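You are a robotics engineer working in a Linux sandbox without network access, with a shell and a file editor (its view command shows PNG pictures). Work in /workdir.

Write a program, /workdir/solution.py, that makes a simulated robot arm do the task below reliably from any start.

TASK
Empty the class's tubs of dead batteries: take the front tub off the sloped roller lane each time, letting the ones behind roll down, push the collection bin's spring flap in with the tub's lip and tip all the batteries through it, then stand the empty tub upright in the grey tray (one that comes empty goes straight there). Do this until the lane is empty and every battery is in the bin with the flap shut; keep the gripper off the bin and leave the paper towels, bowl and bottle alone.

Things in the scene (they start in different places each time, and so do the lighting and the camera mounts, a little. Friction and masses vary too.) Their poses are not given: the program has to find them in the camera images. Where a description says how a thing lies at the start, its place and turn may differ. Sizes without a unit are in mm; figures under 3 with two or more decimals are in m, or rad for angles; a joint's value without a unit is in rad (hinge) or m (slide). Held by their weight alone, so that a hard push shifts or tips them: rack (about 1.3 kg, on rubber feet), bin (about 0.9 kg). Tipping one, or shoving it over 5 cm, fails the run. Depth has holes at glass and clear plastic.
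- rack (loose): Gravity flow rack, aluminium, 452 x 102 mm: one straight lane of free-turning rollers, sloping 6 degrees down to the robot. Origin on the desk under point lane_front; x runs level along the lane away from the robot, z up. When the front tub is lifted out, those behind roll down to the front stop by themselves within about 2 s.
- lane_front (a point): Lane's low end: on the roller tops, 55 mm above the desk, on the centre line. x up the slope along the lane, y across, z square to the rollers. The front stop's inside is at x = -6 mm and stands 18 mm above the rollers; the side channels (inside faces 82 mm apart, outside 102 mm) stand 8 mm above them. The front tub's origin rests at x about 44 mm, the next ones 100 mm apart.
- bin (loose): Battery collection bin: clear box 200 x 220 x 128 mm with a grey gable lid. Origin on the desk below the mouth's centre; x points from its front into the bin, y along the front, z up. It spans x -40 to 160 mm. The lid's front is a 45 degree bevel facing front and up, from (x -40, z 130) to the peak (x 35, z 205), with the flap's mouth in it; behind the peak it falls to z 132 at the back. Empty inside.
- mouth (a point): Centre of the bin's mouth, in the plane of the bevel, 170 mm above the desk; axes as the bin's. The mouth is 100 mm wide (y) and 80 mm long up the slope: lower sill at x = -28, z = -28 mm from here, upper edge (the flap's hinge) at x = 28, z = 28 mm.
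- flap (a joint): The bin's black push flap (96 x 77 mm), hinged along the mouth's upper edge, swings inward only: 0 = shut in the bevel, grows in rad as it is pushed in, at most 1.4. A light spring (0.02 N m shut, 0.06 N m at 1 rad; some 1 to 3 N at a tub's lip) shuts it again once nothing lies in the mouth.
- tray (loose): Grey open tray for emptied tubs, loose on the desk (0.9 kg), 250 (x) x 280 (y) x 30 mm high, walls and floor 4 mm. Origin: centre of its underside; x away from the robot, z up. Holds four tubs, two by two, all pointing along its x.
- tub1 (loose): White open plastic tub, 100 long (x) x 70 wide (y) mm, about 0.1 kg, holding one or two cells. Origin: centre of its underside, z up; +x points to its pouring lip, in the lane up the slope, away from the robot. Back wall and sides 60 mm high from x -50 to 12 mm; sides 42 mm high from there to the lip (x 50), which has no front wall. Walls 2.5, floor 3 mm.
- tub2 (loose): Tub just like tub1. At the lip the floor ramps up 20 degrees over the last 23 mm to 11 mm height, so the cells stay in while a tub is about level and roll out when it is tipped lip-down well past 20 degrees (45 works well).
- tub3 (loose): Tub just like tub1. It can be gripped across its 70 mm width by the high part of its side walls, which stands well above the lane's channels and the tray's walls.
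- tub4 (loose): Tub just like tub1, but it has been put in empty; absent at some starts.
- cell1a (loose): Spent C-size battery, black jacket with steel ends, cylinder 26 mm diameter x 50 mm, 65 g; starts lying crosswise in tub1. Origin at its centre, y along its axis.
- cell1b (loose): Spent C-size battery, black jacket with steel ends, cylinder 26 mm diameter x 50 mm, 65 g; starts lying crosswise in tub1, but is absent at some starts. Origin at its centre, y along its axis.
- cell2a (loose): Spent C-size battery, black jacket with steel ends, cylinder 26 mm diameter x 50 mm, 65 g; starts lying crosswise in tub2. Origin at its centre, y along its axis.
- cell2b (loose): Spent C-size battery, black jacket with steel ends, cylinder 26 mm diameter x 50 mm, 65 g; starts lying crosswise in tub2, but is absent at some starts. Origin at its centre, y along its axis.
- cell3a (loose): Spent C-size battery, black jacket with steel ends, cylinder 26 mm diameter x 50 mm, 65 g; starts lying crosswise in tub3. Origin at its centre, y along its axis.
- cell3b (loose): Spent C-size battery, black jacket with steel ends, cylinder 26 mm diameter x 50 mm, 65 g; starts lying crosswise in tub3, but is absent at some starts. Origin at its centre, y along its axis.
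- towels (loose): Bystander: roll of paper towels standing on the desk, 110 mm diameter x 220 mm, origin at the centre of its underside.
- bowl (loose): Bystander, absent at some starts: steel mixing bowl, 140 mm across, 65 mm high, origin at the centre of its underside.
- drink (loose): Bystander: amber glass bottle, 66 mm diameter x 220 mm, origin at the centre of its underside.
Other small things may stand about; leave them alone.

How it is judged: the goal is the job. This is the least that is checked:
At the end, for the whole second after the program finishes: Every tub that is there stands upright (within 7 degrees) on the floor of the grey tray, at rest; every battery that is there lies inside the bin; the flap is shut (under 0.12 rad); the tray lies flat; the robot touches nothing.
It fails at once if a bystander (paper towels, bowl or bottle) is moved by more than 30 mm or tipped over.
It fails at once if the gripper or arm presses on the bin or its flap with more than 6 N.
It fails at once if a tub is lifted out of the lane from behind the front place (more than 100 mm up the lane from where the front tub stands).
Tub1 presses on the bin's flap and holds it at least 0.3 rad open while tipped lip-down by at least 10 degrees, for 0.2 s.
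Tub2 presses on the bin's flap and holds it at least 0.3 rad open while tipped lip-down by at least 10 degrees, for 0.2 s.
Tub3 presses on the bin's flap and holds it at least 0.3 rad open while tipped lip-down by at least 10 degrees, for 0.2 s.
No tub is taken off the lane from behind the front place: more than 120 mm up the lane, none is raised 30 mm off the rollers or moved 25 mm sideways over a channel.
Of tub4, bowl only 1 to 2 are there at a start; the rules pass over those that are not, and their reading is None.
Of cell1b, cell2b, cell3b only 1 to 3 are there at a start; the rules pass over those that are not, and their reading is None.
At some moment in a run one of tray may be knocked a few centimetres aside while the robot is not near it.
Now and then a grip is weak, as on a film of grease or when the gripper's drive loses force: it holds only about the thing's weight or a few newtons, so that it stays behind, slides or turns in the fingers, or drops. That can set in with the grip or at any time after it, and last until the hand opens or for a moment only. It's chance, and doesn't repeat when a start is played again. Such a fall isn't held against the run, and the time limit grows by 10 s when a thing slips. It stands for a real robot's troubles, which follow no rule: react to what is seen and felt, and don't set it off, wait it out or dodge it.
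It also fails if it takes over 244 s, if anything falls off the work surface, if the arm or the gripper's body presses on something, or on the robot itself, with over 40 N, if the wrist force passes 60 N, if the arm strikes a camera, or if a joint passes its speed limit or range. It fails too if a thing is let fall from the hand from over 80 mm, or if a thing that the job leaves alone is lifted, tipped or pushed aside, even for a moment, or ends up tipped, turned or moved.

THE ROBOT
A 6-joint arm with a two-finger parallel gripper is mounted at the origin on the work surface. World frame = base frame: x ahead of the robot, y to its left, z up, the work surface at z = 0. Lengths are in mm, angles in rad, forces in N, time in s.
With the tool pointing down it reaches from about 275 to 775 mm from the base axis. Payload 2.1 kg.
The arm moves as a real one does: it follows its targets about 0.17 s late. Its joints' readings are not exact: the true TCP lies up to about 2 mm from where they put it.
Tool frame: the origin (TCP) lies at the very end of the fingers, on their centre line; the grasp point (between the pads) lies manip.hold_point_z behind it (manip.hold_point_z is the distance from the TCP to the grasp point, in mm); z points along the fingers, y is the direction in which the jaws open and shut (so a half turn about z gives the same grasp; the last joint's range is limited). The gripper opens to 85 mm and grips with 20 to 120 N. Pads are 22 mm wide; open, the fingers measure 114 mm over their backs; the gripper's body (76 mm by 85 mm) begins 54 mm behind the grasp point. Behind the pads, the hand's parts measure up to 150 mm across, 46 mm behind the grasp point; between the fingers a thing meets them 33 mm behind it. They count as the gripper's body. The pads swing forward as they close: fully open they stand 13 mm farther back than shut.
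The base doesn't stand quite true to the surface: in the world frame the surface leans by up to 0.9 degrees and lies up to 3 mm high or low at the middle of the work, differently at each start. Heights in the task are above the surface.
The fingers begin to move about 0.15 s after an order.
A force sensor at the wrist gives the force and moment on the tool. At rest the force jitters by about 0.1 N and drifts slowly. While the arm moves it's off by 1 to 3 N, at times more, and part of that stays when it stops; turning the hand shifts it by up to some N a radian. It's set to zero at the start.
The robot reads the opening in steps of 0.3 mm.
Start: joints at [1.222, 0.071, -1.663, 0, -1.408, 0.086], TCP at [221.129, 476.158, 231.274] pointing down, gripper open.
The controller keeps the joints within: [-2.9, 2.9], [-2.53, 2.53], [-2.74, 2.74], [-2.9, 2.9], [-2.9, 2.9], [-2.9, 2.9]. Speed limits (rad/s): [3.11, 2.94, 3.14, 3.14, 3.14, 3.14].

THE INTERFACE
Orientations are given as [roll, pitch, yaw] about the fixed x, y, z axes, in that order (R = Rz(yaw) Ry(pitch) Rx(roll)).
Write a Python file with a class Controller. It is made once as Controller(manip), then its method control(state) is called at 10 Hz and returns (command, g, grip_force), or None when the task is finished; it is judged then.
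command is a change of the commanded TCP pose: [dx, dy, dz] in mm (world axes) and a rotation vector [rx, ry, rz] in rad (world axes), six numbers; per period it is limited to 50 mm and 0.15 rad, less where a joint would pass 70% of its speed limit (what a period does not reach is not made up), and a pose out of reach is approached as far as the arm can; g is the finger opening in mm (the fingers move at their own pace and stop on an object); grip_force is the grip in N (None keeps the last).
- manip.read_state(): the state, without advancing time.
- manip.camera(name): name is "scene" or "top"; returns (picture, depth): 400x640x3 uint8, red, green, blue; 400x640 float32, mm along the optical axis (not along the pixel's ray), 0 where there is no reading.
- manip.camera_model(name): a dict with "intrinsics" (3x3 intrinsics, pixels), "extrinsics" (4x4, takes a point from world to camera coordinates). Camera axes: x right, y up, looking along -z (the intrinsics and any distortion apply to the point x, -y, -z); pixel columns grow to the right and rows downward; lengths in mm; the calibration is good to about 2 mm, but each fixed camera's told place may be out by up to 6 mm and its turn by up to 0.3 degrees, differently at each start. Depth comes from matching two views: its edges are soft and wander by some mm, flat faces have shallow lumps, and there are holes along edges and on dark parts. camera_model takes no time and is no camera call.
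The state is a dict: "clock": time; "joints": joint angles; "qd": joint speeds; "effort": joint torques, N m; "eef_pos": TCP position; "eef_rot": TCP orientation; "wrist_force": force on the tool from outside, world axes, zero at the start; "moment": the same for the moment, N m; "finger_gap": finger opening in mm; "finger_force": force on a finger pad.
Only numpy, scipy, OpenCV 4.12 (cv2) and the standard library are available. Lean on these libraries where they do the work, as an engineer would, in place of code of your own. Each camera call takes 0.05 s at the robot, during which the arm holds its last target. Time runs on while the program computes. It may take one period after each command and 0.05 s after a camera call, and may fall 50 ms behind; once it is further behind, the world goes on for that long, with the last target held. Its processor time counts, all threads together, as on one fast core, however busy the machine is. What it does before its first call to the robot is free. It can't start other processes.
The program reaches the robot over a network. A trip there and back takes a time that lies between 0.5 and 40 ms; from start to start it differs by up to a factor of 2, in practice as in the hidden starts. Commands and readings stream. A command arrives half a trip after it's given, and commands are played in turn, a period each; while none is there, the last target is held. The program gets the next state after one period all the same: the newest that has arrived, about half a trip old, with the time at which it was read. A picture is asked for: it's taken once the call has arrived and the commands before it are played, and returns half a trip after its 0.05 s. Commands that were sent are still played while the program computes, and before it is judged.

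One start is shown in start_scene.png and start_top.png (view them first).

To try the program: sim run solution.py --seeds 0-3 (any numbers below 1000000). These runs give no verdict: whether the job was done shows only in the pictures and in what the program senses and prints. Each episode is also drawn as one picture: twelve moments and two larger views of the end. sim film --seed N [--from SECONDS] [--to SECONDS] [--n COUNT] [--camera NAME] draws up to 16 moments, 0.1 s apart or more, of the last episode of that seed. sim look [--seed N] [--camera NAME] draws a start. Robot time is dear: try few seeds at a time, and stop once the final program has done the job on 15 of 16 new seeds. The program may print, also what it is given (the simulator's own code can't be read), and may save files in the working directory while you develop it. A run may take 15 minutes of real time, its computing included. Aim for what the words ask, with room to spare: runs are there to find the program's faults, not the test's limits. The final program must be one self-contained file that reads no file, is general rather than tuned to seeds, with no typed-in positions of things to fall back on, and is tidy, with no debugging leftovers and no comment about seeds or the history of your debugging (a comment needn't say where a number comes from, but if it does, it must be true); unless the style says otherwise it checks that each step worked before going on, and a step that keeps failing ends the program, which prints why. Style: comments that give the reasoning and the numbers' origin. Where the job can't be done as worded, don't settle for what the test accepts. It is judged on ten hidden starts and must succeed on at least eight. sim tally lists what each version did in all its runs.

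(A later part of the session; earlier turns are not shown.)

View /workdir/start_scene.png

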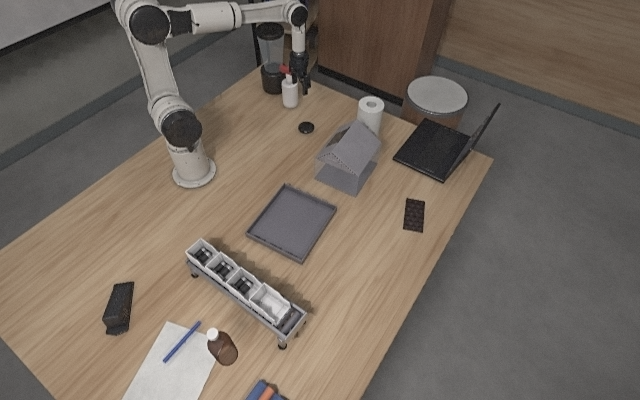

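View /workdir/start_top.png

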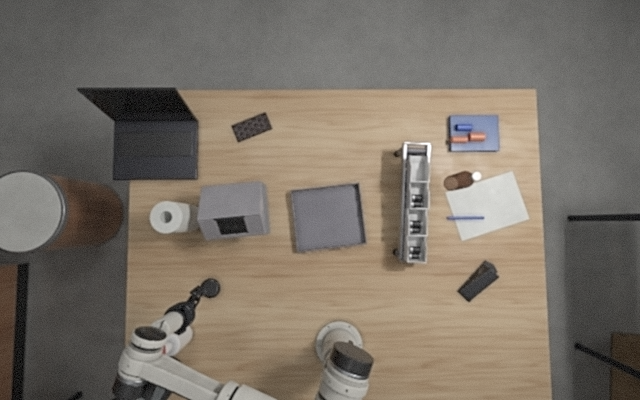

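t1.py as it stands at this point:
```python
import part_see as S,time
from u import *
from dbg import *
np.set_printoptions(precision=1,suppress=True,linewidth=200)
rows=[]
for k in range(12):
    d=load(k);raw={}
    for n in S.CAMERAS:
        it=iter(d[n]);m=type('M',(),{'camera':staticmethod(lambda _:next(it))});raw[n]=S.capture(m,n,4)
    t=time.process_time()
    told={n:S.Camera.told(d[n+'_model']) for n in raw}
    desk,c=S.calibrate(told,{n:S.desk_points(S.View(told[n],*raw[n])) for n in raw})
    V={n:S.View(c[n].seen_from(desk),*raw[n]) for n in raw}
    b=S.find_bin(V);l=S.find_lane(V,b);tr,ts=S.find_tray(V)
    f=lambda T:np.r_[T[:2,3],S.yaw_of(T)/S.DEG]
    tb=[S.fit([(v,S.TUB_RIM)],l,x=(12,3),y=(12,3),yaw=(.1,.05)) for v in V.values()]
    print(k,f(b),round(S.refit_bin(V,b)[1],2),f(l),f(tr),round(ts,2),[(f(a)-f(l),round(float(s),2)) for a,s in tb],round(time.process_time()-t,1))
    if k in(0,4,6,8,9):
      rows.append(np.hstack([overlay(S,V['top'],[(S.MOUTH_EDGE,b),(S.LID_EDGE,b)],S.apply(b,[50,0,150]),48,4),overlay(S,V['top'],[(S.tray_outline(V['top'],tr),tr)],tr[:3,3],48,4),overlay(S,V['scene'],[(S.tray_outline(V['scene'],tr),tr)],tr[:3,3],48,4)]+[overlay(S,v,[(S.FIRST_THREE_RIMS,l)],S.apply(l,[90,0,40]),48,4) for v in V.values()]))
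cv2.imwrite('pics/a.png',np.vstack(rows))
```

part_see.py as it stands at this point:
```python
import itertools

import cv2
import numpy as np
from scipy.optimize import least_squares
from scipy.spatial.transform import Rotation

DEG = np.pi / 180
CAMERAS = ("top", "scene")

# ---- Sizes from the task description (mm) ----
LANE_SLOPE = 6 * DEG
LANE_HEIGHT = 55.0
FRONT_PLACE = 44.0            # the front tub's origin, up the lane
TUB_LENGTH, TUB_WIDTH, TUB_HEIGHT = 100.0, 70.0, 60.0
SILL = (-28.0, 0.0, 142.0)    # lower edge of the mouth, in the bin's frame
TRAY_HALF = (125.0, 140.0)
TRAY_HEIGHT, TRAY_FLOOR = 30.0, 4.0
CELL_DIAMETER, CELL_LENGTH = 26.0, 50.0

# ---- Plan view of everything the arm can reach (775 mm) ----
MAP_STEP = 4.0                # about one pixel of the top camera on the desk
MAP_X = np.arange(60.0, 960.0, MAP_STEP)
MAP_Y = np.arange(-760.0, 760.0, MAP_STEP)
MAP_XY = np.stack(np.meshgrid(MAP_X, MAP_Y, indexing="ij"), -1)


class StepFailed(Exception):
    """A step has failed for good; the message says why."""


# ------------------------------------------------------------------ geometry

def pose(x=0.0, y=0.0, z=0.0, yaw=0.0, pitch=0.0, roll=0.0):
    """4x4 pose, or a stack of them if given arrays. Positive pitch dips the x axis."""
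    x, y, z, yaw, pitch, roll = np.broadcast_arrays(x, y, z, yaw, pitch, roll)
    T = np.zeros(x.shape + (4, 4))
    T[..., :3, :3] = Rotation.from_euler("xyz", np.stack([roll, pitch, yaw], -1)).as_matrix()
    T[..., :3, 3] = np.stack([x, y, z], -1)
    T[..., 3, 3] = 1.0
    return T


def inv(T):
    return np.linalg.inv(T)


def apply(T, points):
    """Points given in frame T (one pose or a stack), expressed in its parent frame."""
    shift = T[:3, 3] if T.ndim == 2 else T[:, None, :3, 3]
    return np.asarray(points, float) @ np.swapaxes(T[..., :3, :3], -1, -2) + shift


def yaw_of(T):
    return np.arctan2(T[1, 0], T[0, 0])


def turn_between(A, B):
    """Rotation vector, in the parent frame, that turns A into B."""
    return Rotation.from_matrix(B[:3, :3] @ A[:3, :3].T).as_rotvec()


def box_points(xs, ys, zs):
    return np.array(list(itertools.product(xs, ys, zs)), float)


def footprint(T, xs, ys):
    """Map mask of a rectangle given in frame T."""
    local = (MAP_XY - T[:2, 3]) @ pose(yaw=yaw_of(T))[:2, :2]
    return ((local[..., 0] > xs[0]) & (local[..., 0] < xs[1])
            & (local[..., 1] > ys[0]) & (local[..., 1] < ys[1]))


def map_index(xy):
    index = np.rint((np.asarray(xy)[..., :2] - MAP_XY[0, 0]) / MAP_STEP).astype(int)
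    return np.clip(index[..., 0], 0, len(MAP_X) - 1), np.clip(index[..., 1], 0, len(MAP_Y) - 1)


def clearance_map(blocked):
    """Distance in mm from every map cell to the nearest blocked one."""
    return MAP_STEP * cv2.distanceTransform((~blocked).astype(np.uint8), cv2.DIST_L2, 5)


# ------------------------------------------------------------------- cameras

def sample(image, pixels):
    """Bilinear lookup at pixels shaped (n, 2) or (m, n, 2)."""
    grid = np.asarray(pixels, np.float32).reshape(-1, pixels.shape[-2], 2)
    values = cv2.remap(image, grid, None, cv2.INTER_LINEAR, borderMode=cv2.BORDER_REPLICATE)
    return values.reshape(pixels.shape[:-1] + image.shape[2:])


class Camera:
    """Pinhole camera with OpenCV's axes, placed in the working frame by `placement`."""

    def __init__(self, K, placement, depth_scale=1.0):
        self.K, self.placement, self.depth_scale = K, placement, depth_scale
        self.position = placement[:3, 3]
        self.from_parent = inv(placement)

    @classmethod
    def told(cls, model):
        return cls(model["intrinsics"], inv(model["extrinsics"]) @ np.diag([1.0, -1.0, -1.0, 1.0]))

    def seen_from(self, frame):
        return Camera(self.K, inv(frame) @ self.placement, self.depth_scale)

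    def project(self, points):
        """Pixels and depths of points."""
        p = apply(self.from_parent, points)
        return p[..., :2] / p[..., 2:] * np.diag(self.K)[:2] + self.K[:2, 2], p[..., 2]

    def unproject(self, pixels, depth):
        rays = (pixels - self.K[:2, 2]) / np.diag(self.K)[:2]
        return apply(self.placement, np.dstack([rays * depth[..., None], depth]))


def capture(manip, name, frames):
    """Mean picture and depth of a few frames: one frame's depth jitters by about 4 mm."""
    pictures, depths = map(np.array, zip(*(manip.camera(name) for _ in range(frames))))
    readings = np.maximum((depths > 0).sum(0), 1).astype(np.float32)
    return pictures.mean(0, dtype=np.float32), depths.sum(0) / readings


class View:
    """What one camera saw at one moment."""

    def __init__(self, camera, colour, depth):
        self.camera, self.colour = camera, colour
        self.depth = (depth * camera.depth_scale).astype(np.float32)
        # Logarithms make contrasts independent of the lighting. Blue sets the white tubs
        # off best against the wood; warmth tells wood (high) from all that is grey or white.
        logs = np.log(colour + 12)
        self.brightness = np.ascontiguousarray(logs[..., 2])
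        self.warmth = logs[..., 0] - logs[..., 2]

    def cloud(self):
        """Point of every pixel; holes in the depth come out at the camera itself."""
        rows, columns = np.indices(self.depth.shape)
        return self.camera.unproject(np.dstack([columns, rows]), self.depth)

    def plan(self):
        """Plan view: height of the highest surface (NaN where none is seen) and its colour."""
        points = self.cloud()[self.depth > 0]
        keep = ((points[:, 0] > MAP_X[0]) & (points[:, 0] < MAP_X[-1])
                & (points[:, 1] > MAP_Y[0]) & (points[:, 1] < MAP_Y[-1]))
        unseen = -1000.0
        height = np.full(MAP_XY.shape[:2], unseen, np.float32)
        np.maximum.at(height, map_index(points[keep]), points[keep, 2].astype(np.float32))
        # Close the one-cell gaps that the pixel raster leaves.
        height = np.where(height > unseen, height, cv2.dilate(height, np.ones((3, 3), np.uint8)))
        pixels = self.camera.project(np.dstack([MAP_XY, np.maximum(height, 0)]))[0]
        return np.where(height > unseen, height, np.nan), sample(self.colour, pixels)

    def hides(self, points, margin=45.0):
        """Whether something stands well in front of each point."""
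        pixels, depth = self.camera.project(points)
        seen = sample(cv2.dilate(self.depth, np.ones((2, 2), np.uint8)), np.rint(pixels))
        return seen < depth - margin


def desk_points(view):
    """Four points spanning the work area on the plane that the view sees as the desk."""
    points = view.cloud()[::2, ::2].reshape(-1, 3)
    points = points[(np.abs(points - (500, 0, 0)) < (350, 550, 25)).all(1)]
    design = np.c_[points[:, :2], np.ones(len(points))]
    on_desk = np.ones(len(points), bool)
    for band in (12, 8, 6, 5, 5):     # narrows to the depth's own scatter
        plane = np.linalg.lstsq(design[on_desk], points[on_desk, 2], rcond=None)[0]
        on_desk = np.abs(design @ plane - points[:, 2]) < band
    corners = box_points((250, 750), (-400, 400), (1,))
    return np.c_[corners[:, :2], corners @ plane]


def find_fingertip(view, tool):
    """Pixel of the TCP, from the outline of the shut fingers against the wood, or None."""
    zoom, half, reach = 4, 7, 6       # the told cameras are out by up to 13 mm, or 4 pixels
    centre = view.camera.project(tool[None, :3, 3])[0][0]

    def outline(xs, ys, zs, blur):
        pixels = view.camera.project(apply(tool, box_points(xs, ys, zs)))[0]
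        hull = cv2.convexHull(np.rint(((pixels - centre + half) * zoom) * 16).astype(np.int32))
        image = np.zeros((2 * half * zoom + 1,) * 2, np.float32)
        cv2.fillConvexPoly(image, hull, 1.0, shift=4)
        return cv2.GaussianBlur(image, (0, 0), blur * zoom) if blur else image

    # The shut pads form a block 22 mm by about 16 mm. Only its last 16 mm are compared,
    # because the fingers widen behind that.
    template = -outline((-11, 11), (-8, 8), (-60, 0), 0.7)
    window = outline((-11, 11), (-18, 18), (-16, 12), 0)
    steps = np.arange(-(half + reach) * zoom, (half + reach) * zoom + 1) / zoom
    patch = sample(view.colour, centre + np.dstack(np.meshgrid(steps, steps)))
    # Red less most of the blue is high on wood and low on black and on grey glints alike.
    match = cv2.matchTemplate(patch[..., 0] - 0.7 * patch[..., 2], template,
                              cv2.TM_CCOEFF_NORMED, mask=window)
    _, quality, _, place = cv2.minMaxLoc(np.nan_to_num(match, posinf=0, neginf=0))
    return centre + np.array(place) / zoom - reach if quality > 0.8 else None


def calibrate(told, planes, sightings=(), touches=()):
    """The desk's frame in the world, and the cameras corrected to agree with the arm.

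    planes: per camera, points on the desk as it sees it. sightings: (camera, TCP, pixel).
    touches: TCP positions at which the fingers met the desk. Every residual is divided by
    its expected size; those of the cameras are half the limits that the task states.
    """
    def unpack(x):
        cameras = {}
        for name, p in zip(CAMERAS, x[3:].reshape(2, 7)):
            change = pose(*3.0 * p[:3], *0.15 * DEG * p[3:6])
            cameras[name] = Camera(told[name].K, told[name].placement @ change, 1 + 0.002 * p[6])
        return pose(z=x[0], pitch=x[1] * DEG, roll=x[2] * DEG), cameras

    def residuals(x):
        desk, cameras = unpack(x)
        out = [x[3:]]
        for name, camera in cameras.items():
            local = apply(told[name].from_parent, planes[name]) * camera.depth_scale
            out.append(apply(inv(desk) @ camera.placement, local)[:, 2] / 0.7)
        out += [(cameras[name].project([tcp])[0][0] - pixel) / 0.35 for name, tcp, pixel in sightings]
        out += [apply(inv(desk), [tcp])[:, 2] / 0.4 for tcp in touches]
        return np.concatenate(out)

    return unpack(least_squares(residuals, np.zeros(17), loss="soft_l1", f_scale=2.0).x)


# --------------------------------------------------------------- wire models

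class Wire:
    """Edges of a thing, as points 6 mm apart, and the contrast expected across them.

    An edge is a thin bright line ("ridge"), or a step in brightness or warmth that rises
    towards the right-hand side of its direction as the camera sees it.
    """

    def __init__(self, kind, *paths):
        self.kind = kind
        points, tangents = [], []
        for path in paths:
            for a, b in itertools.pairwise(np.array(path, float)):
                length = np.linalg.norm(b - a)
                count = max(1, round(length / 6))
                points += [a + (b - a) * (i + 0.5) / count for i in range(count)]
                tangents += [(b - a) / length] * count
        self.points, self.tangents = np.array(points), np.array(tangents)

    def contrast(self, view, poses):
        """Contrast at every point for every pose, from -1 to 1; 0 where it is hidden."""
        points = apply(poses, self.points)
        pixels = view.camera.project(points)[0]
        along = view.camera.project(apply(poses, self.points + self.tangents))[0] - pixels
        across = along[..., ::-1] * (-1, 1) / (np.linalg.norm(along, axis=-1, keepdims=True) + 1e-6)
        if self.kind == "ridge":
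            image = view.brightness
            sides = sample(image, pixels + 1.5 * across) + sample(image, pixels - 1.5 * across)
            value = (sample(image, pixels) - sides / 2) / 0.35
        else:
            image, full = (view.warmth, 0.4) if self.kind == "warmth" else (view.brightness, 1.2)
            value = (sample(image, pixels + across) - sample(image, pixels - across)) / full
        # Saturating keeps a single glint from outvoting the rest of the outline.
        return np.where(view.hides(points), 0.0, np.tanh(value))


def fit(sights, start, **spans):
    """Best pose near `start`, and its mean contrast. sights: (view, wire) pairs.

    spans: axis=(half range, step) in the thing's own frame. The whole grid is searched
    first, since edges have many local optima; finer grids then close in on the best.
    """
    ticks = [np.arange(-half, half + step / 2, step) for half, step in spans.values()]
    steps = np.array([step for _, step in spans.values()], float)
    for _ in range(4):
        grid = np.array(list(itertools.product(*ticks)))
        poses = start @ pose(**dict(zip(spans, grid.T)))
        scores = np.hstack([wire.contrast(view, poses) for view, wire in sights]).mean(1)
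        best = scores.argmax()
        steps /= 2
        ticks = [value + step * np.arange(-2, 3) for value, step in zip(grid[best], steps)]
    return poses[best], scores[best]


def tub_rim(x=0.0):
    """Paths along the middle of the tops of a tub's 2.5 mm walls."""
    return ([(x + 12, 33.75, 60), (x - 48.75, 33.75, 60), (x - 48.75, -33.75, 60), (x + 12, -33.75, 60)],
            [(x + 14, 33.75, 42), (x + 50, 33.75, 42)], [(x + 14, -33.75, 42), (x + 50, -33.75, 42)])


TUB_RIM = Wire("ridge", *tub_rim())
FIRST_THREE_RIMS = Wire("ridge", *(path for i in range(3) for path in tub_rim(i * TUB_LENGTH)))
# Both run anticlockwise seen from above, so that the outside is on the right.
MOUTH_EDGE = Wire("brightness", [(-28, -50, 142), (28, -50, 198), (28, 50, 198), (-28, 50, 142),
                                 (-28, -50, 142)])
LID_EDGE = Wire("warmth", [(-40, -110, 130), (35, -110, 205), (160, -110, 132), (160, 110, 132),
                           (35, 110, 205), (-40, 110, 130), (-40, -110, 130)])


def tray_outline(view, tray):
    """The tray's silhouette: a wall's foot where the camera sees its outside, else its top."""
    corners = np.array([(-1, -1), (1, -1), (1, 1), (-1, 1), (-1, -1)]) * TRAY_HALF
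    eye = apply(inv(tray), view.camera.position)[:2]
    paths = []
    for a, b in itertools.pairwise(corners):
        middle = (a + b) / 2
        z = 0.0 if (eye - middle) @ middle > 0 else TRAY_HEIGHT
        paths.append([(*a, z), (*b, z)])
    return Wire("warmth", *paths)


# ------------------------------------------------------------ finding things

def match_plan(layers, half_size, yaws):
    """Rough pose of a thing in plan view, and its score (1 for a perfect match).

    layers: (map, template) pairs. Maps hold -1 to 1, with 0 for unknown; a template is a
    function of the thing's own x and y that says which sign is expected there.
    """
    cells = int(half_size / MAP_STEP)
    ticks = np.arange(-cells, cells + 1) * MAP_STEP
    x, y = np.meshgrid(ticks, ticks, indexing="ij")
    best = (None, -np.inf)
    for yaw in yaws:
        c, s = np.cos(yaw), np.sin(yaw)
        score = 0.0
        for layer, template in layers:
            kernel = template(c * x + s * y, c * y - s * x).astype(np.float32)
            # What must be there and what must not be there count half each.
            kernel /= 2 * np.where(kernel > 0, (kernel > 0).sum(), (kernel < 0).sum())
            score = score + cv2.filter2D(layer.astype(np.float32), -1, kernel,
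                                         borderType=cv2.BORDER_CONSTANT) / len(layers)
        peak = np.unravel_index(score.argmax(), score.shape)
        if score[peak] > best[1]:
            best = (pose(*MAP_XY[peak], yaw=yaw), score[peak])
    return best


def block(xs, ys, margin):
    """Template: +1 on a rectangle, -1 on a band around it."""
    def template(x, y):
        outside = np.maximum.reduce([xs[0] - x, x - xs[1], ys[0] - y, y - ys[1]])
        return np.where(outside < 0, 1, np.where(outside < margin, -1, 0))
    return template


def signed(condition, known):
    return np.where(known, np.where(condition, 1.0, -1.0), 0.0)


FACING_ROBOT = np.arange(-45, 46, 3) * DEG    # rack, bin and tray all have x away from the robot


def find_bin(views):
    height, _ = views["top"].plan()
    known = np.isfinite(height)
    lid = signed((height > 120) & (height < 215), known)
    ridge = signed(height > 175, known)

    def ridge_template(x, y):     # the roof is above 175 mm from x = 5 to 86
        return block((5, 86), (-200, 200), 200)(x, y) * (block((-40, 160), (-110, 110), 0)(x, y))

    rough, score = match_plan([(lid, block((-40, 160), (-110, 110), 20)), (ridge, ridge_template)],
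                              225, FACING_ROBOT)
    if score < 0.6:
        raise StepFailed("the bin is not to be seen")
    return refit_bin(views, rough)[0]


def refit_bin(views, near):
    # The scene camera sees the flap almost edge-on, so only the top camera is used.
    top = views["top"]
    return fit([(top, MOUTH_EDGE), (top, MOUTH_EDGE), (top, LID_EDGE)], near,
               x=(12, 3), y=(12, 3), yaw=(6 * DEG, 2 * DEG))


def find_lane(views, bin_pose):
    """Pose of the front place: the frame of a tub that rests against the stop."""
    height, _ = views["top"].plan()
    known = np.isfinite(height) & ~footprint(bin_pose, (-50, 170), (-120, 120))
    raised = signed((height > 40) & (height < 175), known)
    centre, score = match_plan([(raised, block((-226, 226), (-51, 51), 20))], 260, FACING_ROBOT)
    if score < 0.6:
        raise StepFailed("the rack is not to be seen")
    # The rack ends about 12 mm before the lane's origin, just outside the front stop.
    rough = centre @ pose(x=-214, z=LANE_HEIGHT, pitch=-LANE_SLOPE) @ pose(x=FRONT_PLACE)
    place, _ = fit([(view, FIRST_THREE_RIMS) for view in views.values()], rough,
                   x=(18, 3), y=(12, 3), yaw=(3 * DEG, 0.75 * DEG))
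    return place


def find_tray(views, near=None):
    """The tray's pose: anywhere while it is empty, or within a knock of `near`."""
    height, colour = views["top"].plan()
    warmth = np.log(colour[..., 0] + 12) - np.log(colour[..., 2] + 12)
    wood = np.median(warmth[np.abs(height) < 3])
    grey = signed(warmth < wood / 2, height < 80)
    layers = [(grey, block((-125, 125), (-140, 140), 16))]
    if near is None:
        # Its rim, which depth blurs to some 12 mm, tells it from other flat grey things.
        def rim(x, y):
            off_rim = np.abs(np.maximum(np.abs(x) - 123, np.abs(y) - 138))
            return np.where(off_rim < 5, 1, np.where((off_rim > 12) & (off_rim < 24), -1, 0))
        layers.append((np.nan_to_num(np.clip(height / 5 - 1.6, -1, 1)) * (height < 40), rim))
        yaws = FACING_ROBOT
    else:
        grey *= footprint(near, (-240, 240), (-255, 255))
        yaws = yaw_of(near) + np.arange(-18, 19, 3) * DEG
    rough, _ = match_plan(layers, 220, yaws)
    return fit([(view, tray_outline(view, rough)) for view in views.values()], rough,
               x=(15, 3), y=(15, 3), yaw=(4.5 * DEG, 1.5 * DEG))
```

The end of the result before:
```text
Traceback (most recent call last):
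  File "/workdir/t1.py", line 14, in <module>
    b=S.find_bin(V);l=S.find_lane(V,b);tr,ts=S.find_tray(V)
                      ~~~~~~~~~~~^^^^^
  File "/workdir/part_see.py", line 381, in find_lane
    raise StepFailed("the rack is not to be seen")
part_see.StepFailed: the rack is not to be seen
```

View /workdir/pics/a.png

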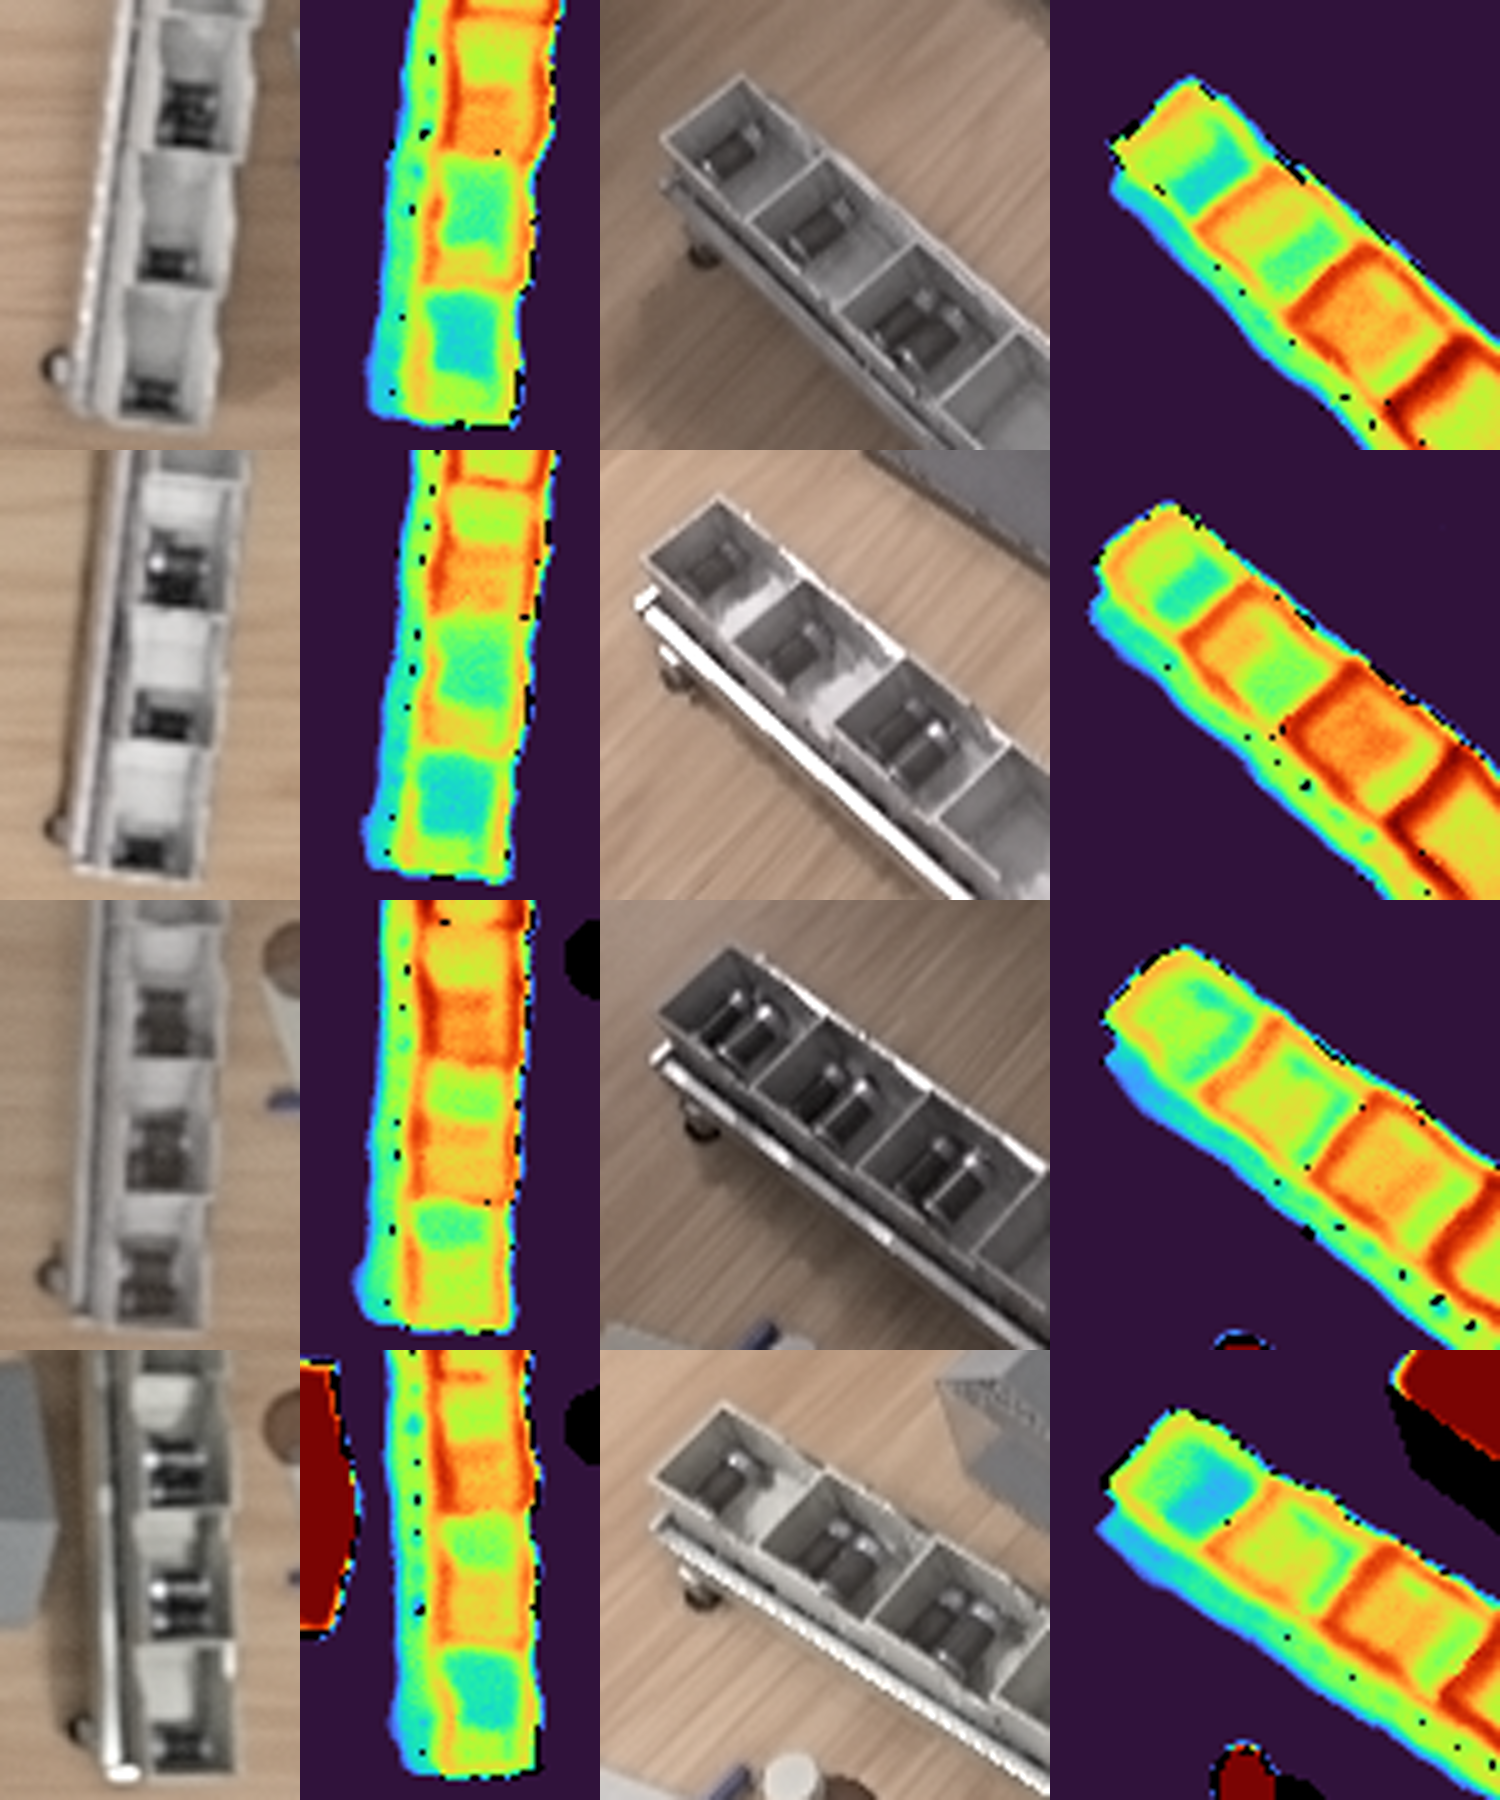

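```bash
cd /workdir; cat > t0.py <<'E'
exec(open('t1.py').read().split("    b=S.find_bin")[0].replace("range(12)","(0,9)")+"""
    h,c=V['top'].plan();hh=cv2.applyColorMap(np.clip(np.nan_to_num(h)+20,0,255).astype(np.uint8),cv2.COLORMAP_TURBO);hh[np.isnan(h)]=0
    rows.append(np.hstack([hh[::-1,::-1],c[::-1,::-1,::-1].astype(np.uint8)]))
    print(S.match_plan([(S.signed((h>40)&(h<175),np.isfinite(h)),S.block((-226,226),(-51,51),20))],260,S.FACING_ROBOT))
cv2.imwrite('pics/a.png',cv2.resize(np.vstack(rows),None,fx=2,fy=2))""")
E
python3 t0.py
```

View /workdir/pics/a.png

```text
(array([[   1. ,    0.1,    0. ,  520. ],
       [  -0.1,    1. ,   -0. , -320. ],
       [  -0. ,    0. ,    1. ,    0. ],
       [   0. ,    0. ,    0. ,    1. ]]), np.float32(0.57983524))
(array([[   1. ,   -0.1,    0. ,  660. ],
       [   0.1,    1. ,    0. , -228. ],
       [   0. ,    0. ,    1. ,    0. ],
       [   0. ,    0. ,    0. ,    1. ]]), np.float32(0.63235027))
```

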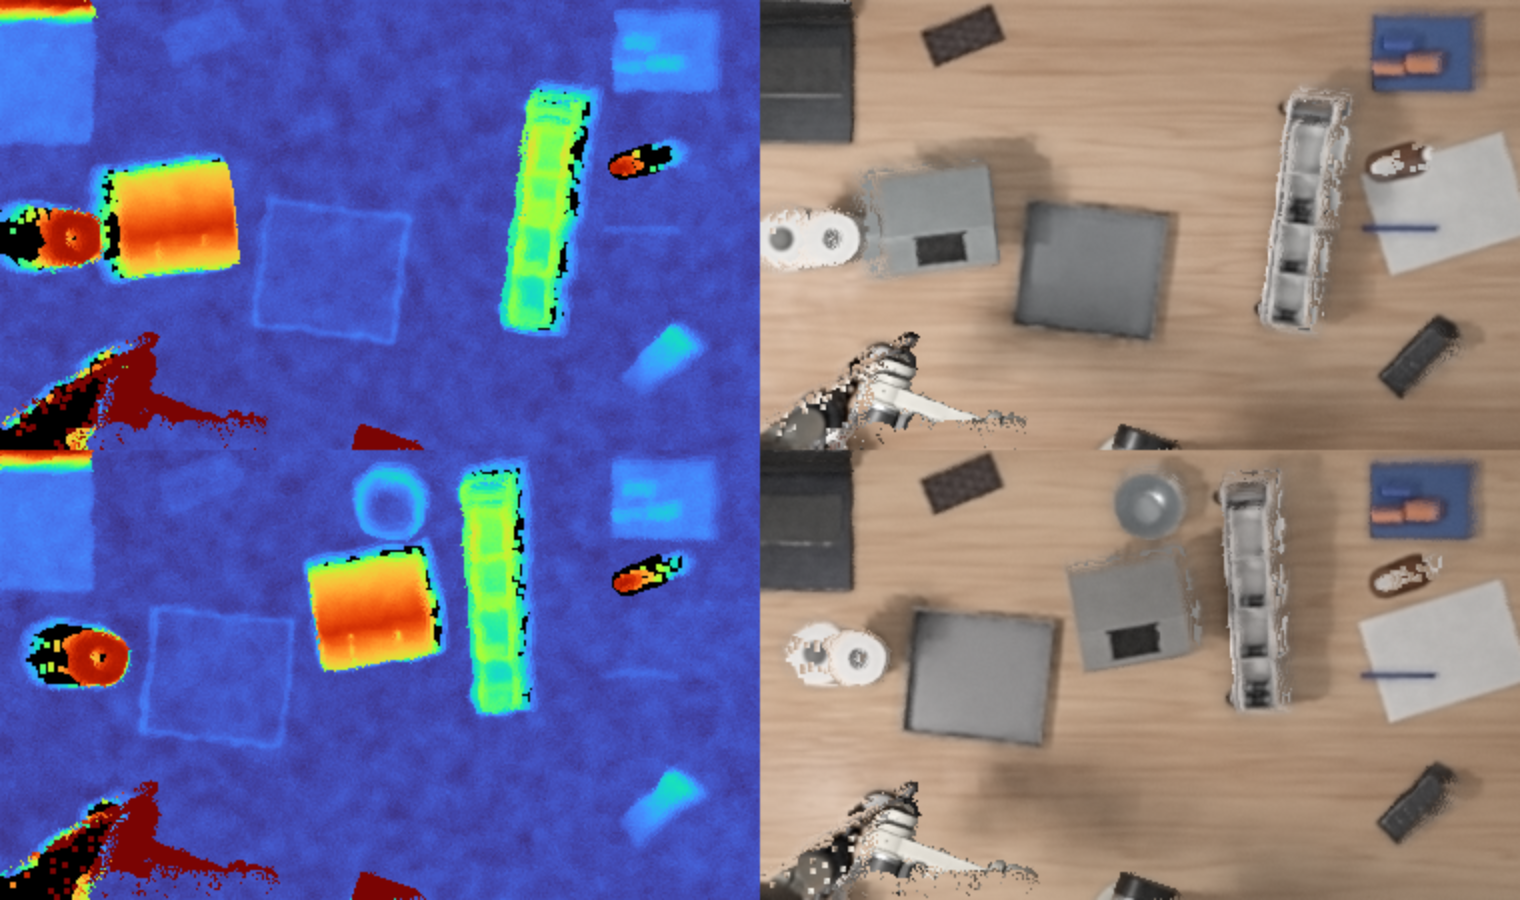

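```bash
cd /workdir; python3 - <<'E'
s=open('part_see.py').read()
s=s.replace("60.0, 960.0","60.0, 1040.0")
s=s.replace("""    known = np.isfinite(height) & ~footprint(bin_pose, (-50, 170), (-120, 120))
    raised = signed((height > 40) & (height < 175), known)
    centre, score = match_plan([(raised, block((-226, 226), (-51, 51), 20))], 260, FACING_ROBOT)
    if score < 0.6:""","""    off_bin = ~footprint(bin_pose, (-50, 170), (-120, 120))
    raised = signed((height > LANE_HEIGHT) & (height < 175) & off_bin)
    centre, score = match_plan([(raised, block((-226, 226), (-51, 51), 28))], 270, FACING_ROBOT)
    if score < 0.5:""")
s=s.replace("def signed(condition, known):","def signed(condition, known=True):")
s=s.replace("""    known = np.isfinite(height)
    lid = signed((height > 120) & (height < 215), known)
    ridge = signed(height > 175, known)""","""    lid = signed((height > 120) & (height < 215))
    ridge = signed(height > 175)""")
open('part_see.py','w').write(s)
E
sed 's/    return best$/    print("   match",best[1],best[0][:2,3]);return best/' part_see.py > ps_dbg.py; sed -i 's/import part_see/import ps_dbg/' t1.py; python3 t1.py
```

View /workdir/pics/a.png

```text
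   match 0.859174 [456. 396.]
   match 0.77236617 [ 532. -324.]
   match 0.7821897 [416.  96.]
0 [460.1 396.1   6. ] 0.34 [ 355.3 -298.7   -7.3] [420.2 100.1  -7.5] 0.22 [(array([7.8, 2.4, 0.4]), 0.41), (array([-0.1, -1.1,  2.2]), 0.53)] 0.9
   match 0.8372003 [556. 400.]
   match 0.8139654 [ 652. -184.]
   match 0.71181256 [600.  32.]
1 [557.8 401.6   1.2] 0.25 [ 486.2 -199.5    6.6] [593.2  33.9   0.9] 0.24 [(array([-0.5,  4.5, -0.7]), 0.46), (array([ 0.2, -1.5, -0.4]), 0.62)] 0.9
   match 0.83634216 [508. 412.]
   match 0.7767798 [ 608. -336.]
   match 0.7486356 [528. 108.]
2 [510.7 416.6  -5.5] 0.33 [ 434.  -316.6   -5.4] [514.8 115.   -4.7] 0.25 [(array([ 3.9,  1.1, -0.4]), 0.44), (array([-3.4, -0.4, -0.7]), 0.52)] 0.9
   match 0.8491758 [440. 288.]
   match 0.78835016 [ 556. -324.]
   match 0.74785864 [504. -88.]
3 [441.7 285.3  -4. ] 0.38 [ 390.6 -319.5    1.1] [495.4 -80.9   0.4] 0.26 [(array([1.5, 1.9, 0.4]), 0.46), (array([-1.5,  0.3,  0.4]), 0.43)] 0.9
   match 0.85392606 [556. 408.]
   match 0.8344684 [ 588. -256.]
   match 0.78485453 [492.  76.]
4 [557.3 411.3  -3.8] 0.3 [ 419.2 -233.    -5.8] [483.   83.5  -0.4] 0.24 [(array([ 0.9,  1.4, -2.5]), 0.4), (array([0.8, 0.7, 1.1]), 0.62)] 0.8
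   match 0.85871637 [452. 100.]
   match 0.7692715 [ 552. -328.]
   match 0.7564689 [388. 408.]
5 [452.9 103.3  -6.5] 0.35 [ 391.1 -316.9   -3.4] [379.8 409.6  -3.9] 0.18 [(array([-1.3,  3.8,  0.7]), 0.44), (array([ 1.8, -0.5,  0.7]), 0.66)] 0.9
   match 0.8480617 [440.  48.]
   match 0.77013856 [ 552. -336.]
   match 0.80754983 [480. 364.]
6 [440.8  49.1   0.2] 0.28 [ 385.5 -325.    -1.8] [471.  366.8   5.4] 0.19 [(array([0. , 0.4, 1.1]), 0.34), (array([-0.3,  0.8,  1.4]), 0.68)] 0.8
   match 0.8439014 [520. 364.]
   match 0.7936947 [ 624. -244.]
   match 0.7854906 [476.  60.]
7 [519.9 364.7   6.5] 0.35 [ 446.7 -224.9   -4.4] [473.6  72.1  -3. ] 0.24 [(array([-1.1, -4.1,  0.7]), 0.48), (array([0.5, 1.5, 1.8]), 0.47)] 0.8
   match 0.8558814 [ 500. -100.]
   match 0.80529904 [ 568. -328.]
   match 0.77509385 [432. 216.]
8 [500.4 -99.6   0.5] 0.34 [ 407.  -331.2    3.2] [427.7 220.4  -3.6] 0.25 [(array([-2.4, -3.5, -1.1]), 0.44), (array([2.5, 1.3, 0.4]), 0.56)] 0.8
   match 0.87713623 [572.   4.]
   match 0.8137951 [ 680. -228.]
   match 0.7987922 [504. 320.]
9 [574.5   9.7  10. ] 0.36 [ 493.1 -234.8    3. ] [505.7 322.1  -6.9] 0.19 [(array([1. , 1.9, 0.7]), 0.48), (array([-11.1,  -2.1,   0. ]), 0.59)] 0.8
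   match 0.8489115 [452. 368.]
   match 0.79094774 [ 616. -240.]
   match 0.77738607 [480.  16.]
10 [451.4 372.1   8. ] 0.32 [ 434.7 -211.1   -4.5] [475.7  27.9  -2.1] 0.22 [(array([-1.4, -4. ,  0.4]), 0.49), (array([0.5, 1.5, 2.2]), 0.58)] 0.8
   match 0.8620851 [ 456. -100.]
   match 0.7616001 [ 536. -376.]
   match 0.81765836 [420. 204.]
11 [459.  -99.4  -1.3] 0.31 [ 364.4 -358.3   -6.4] [413.2 209.2   0.6] 0.24 [(array([ 0.9,  1.8, -0.4]), 0.33), (array([-0.2, -1.5, -1.4]), 0.48)] 0.8
```

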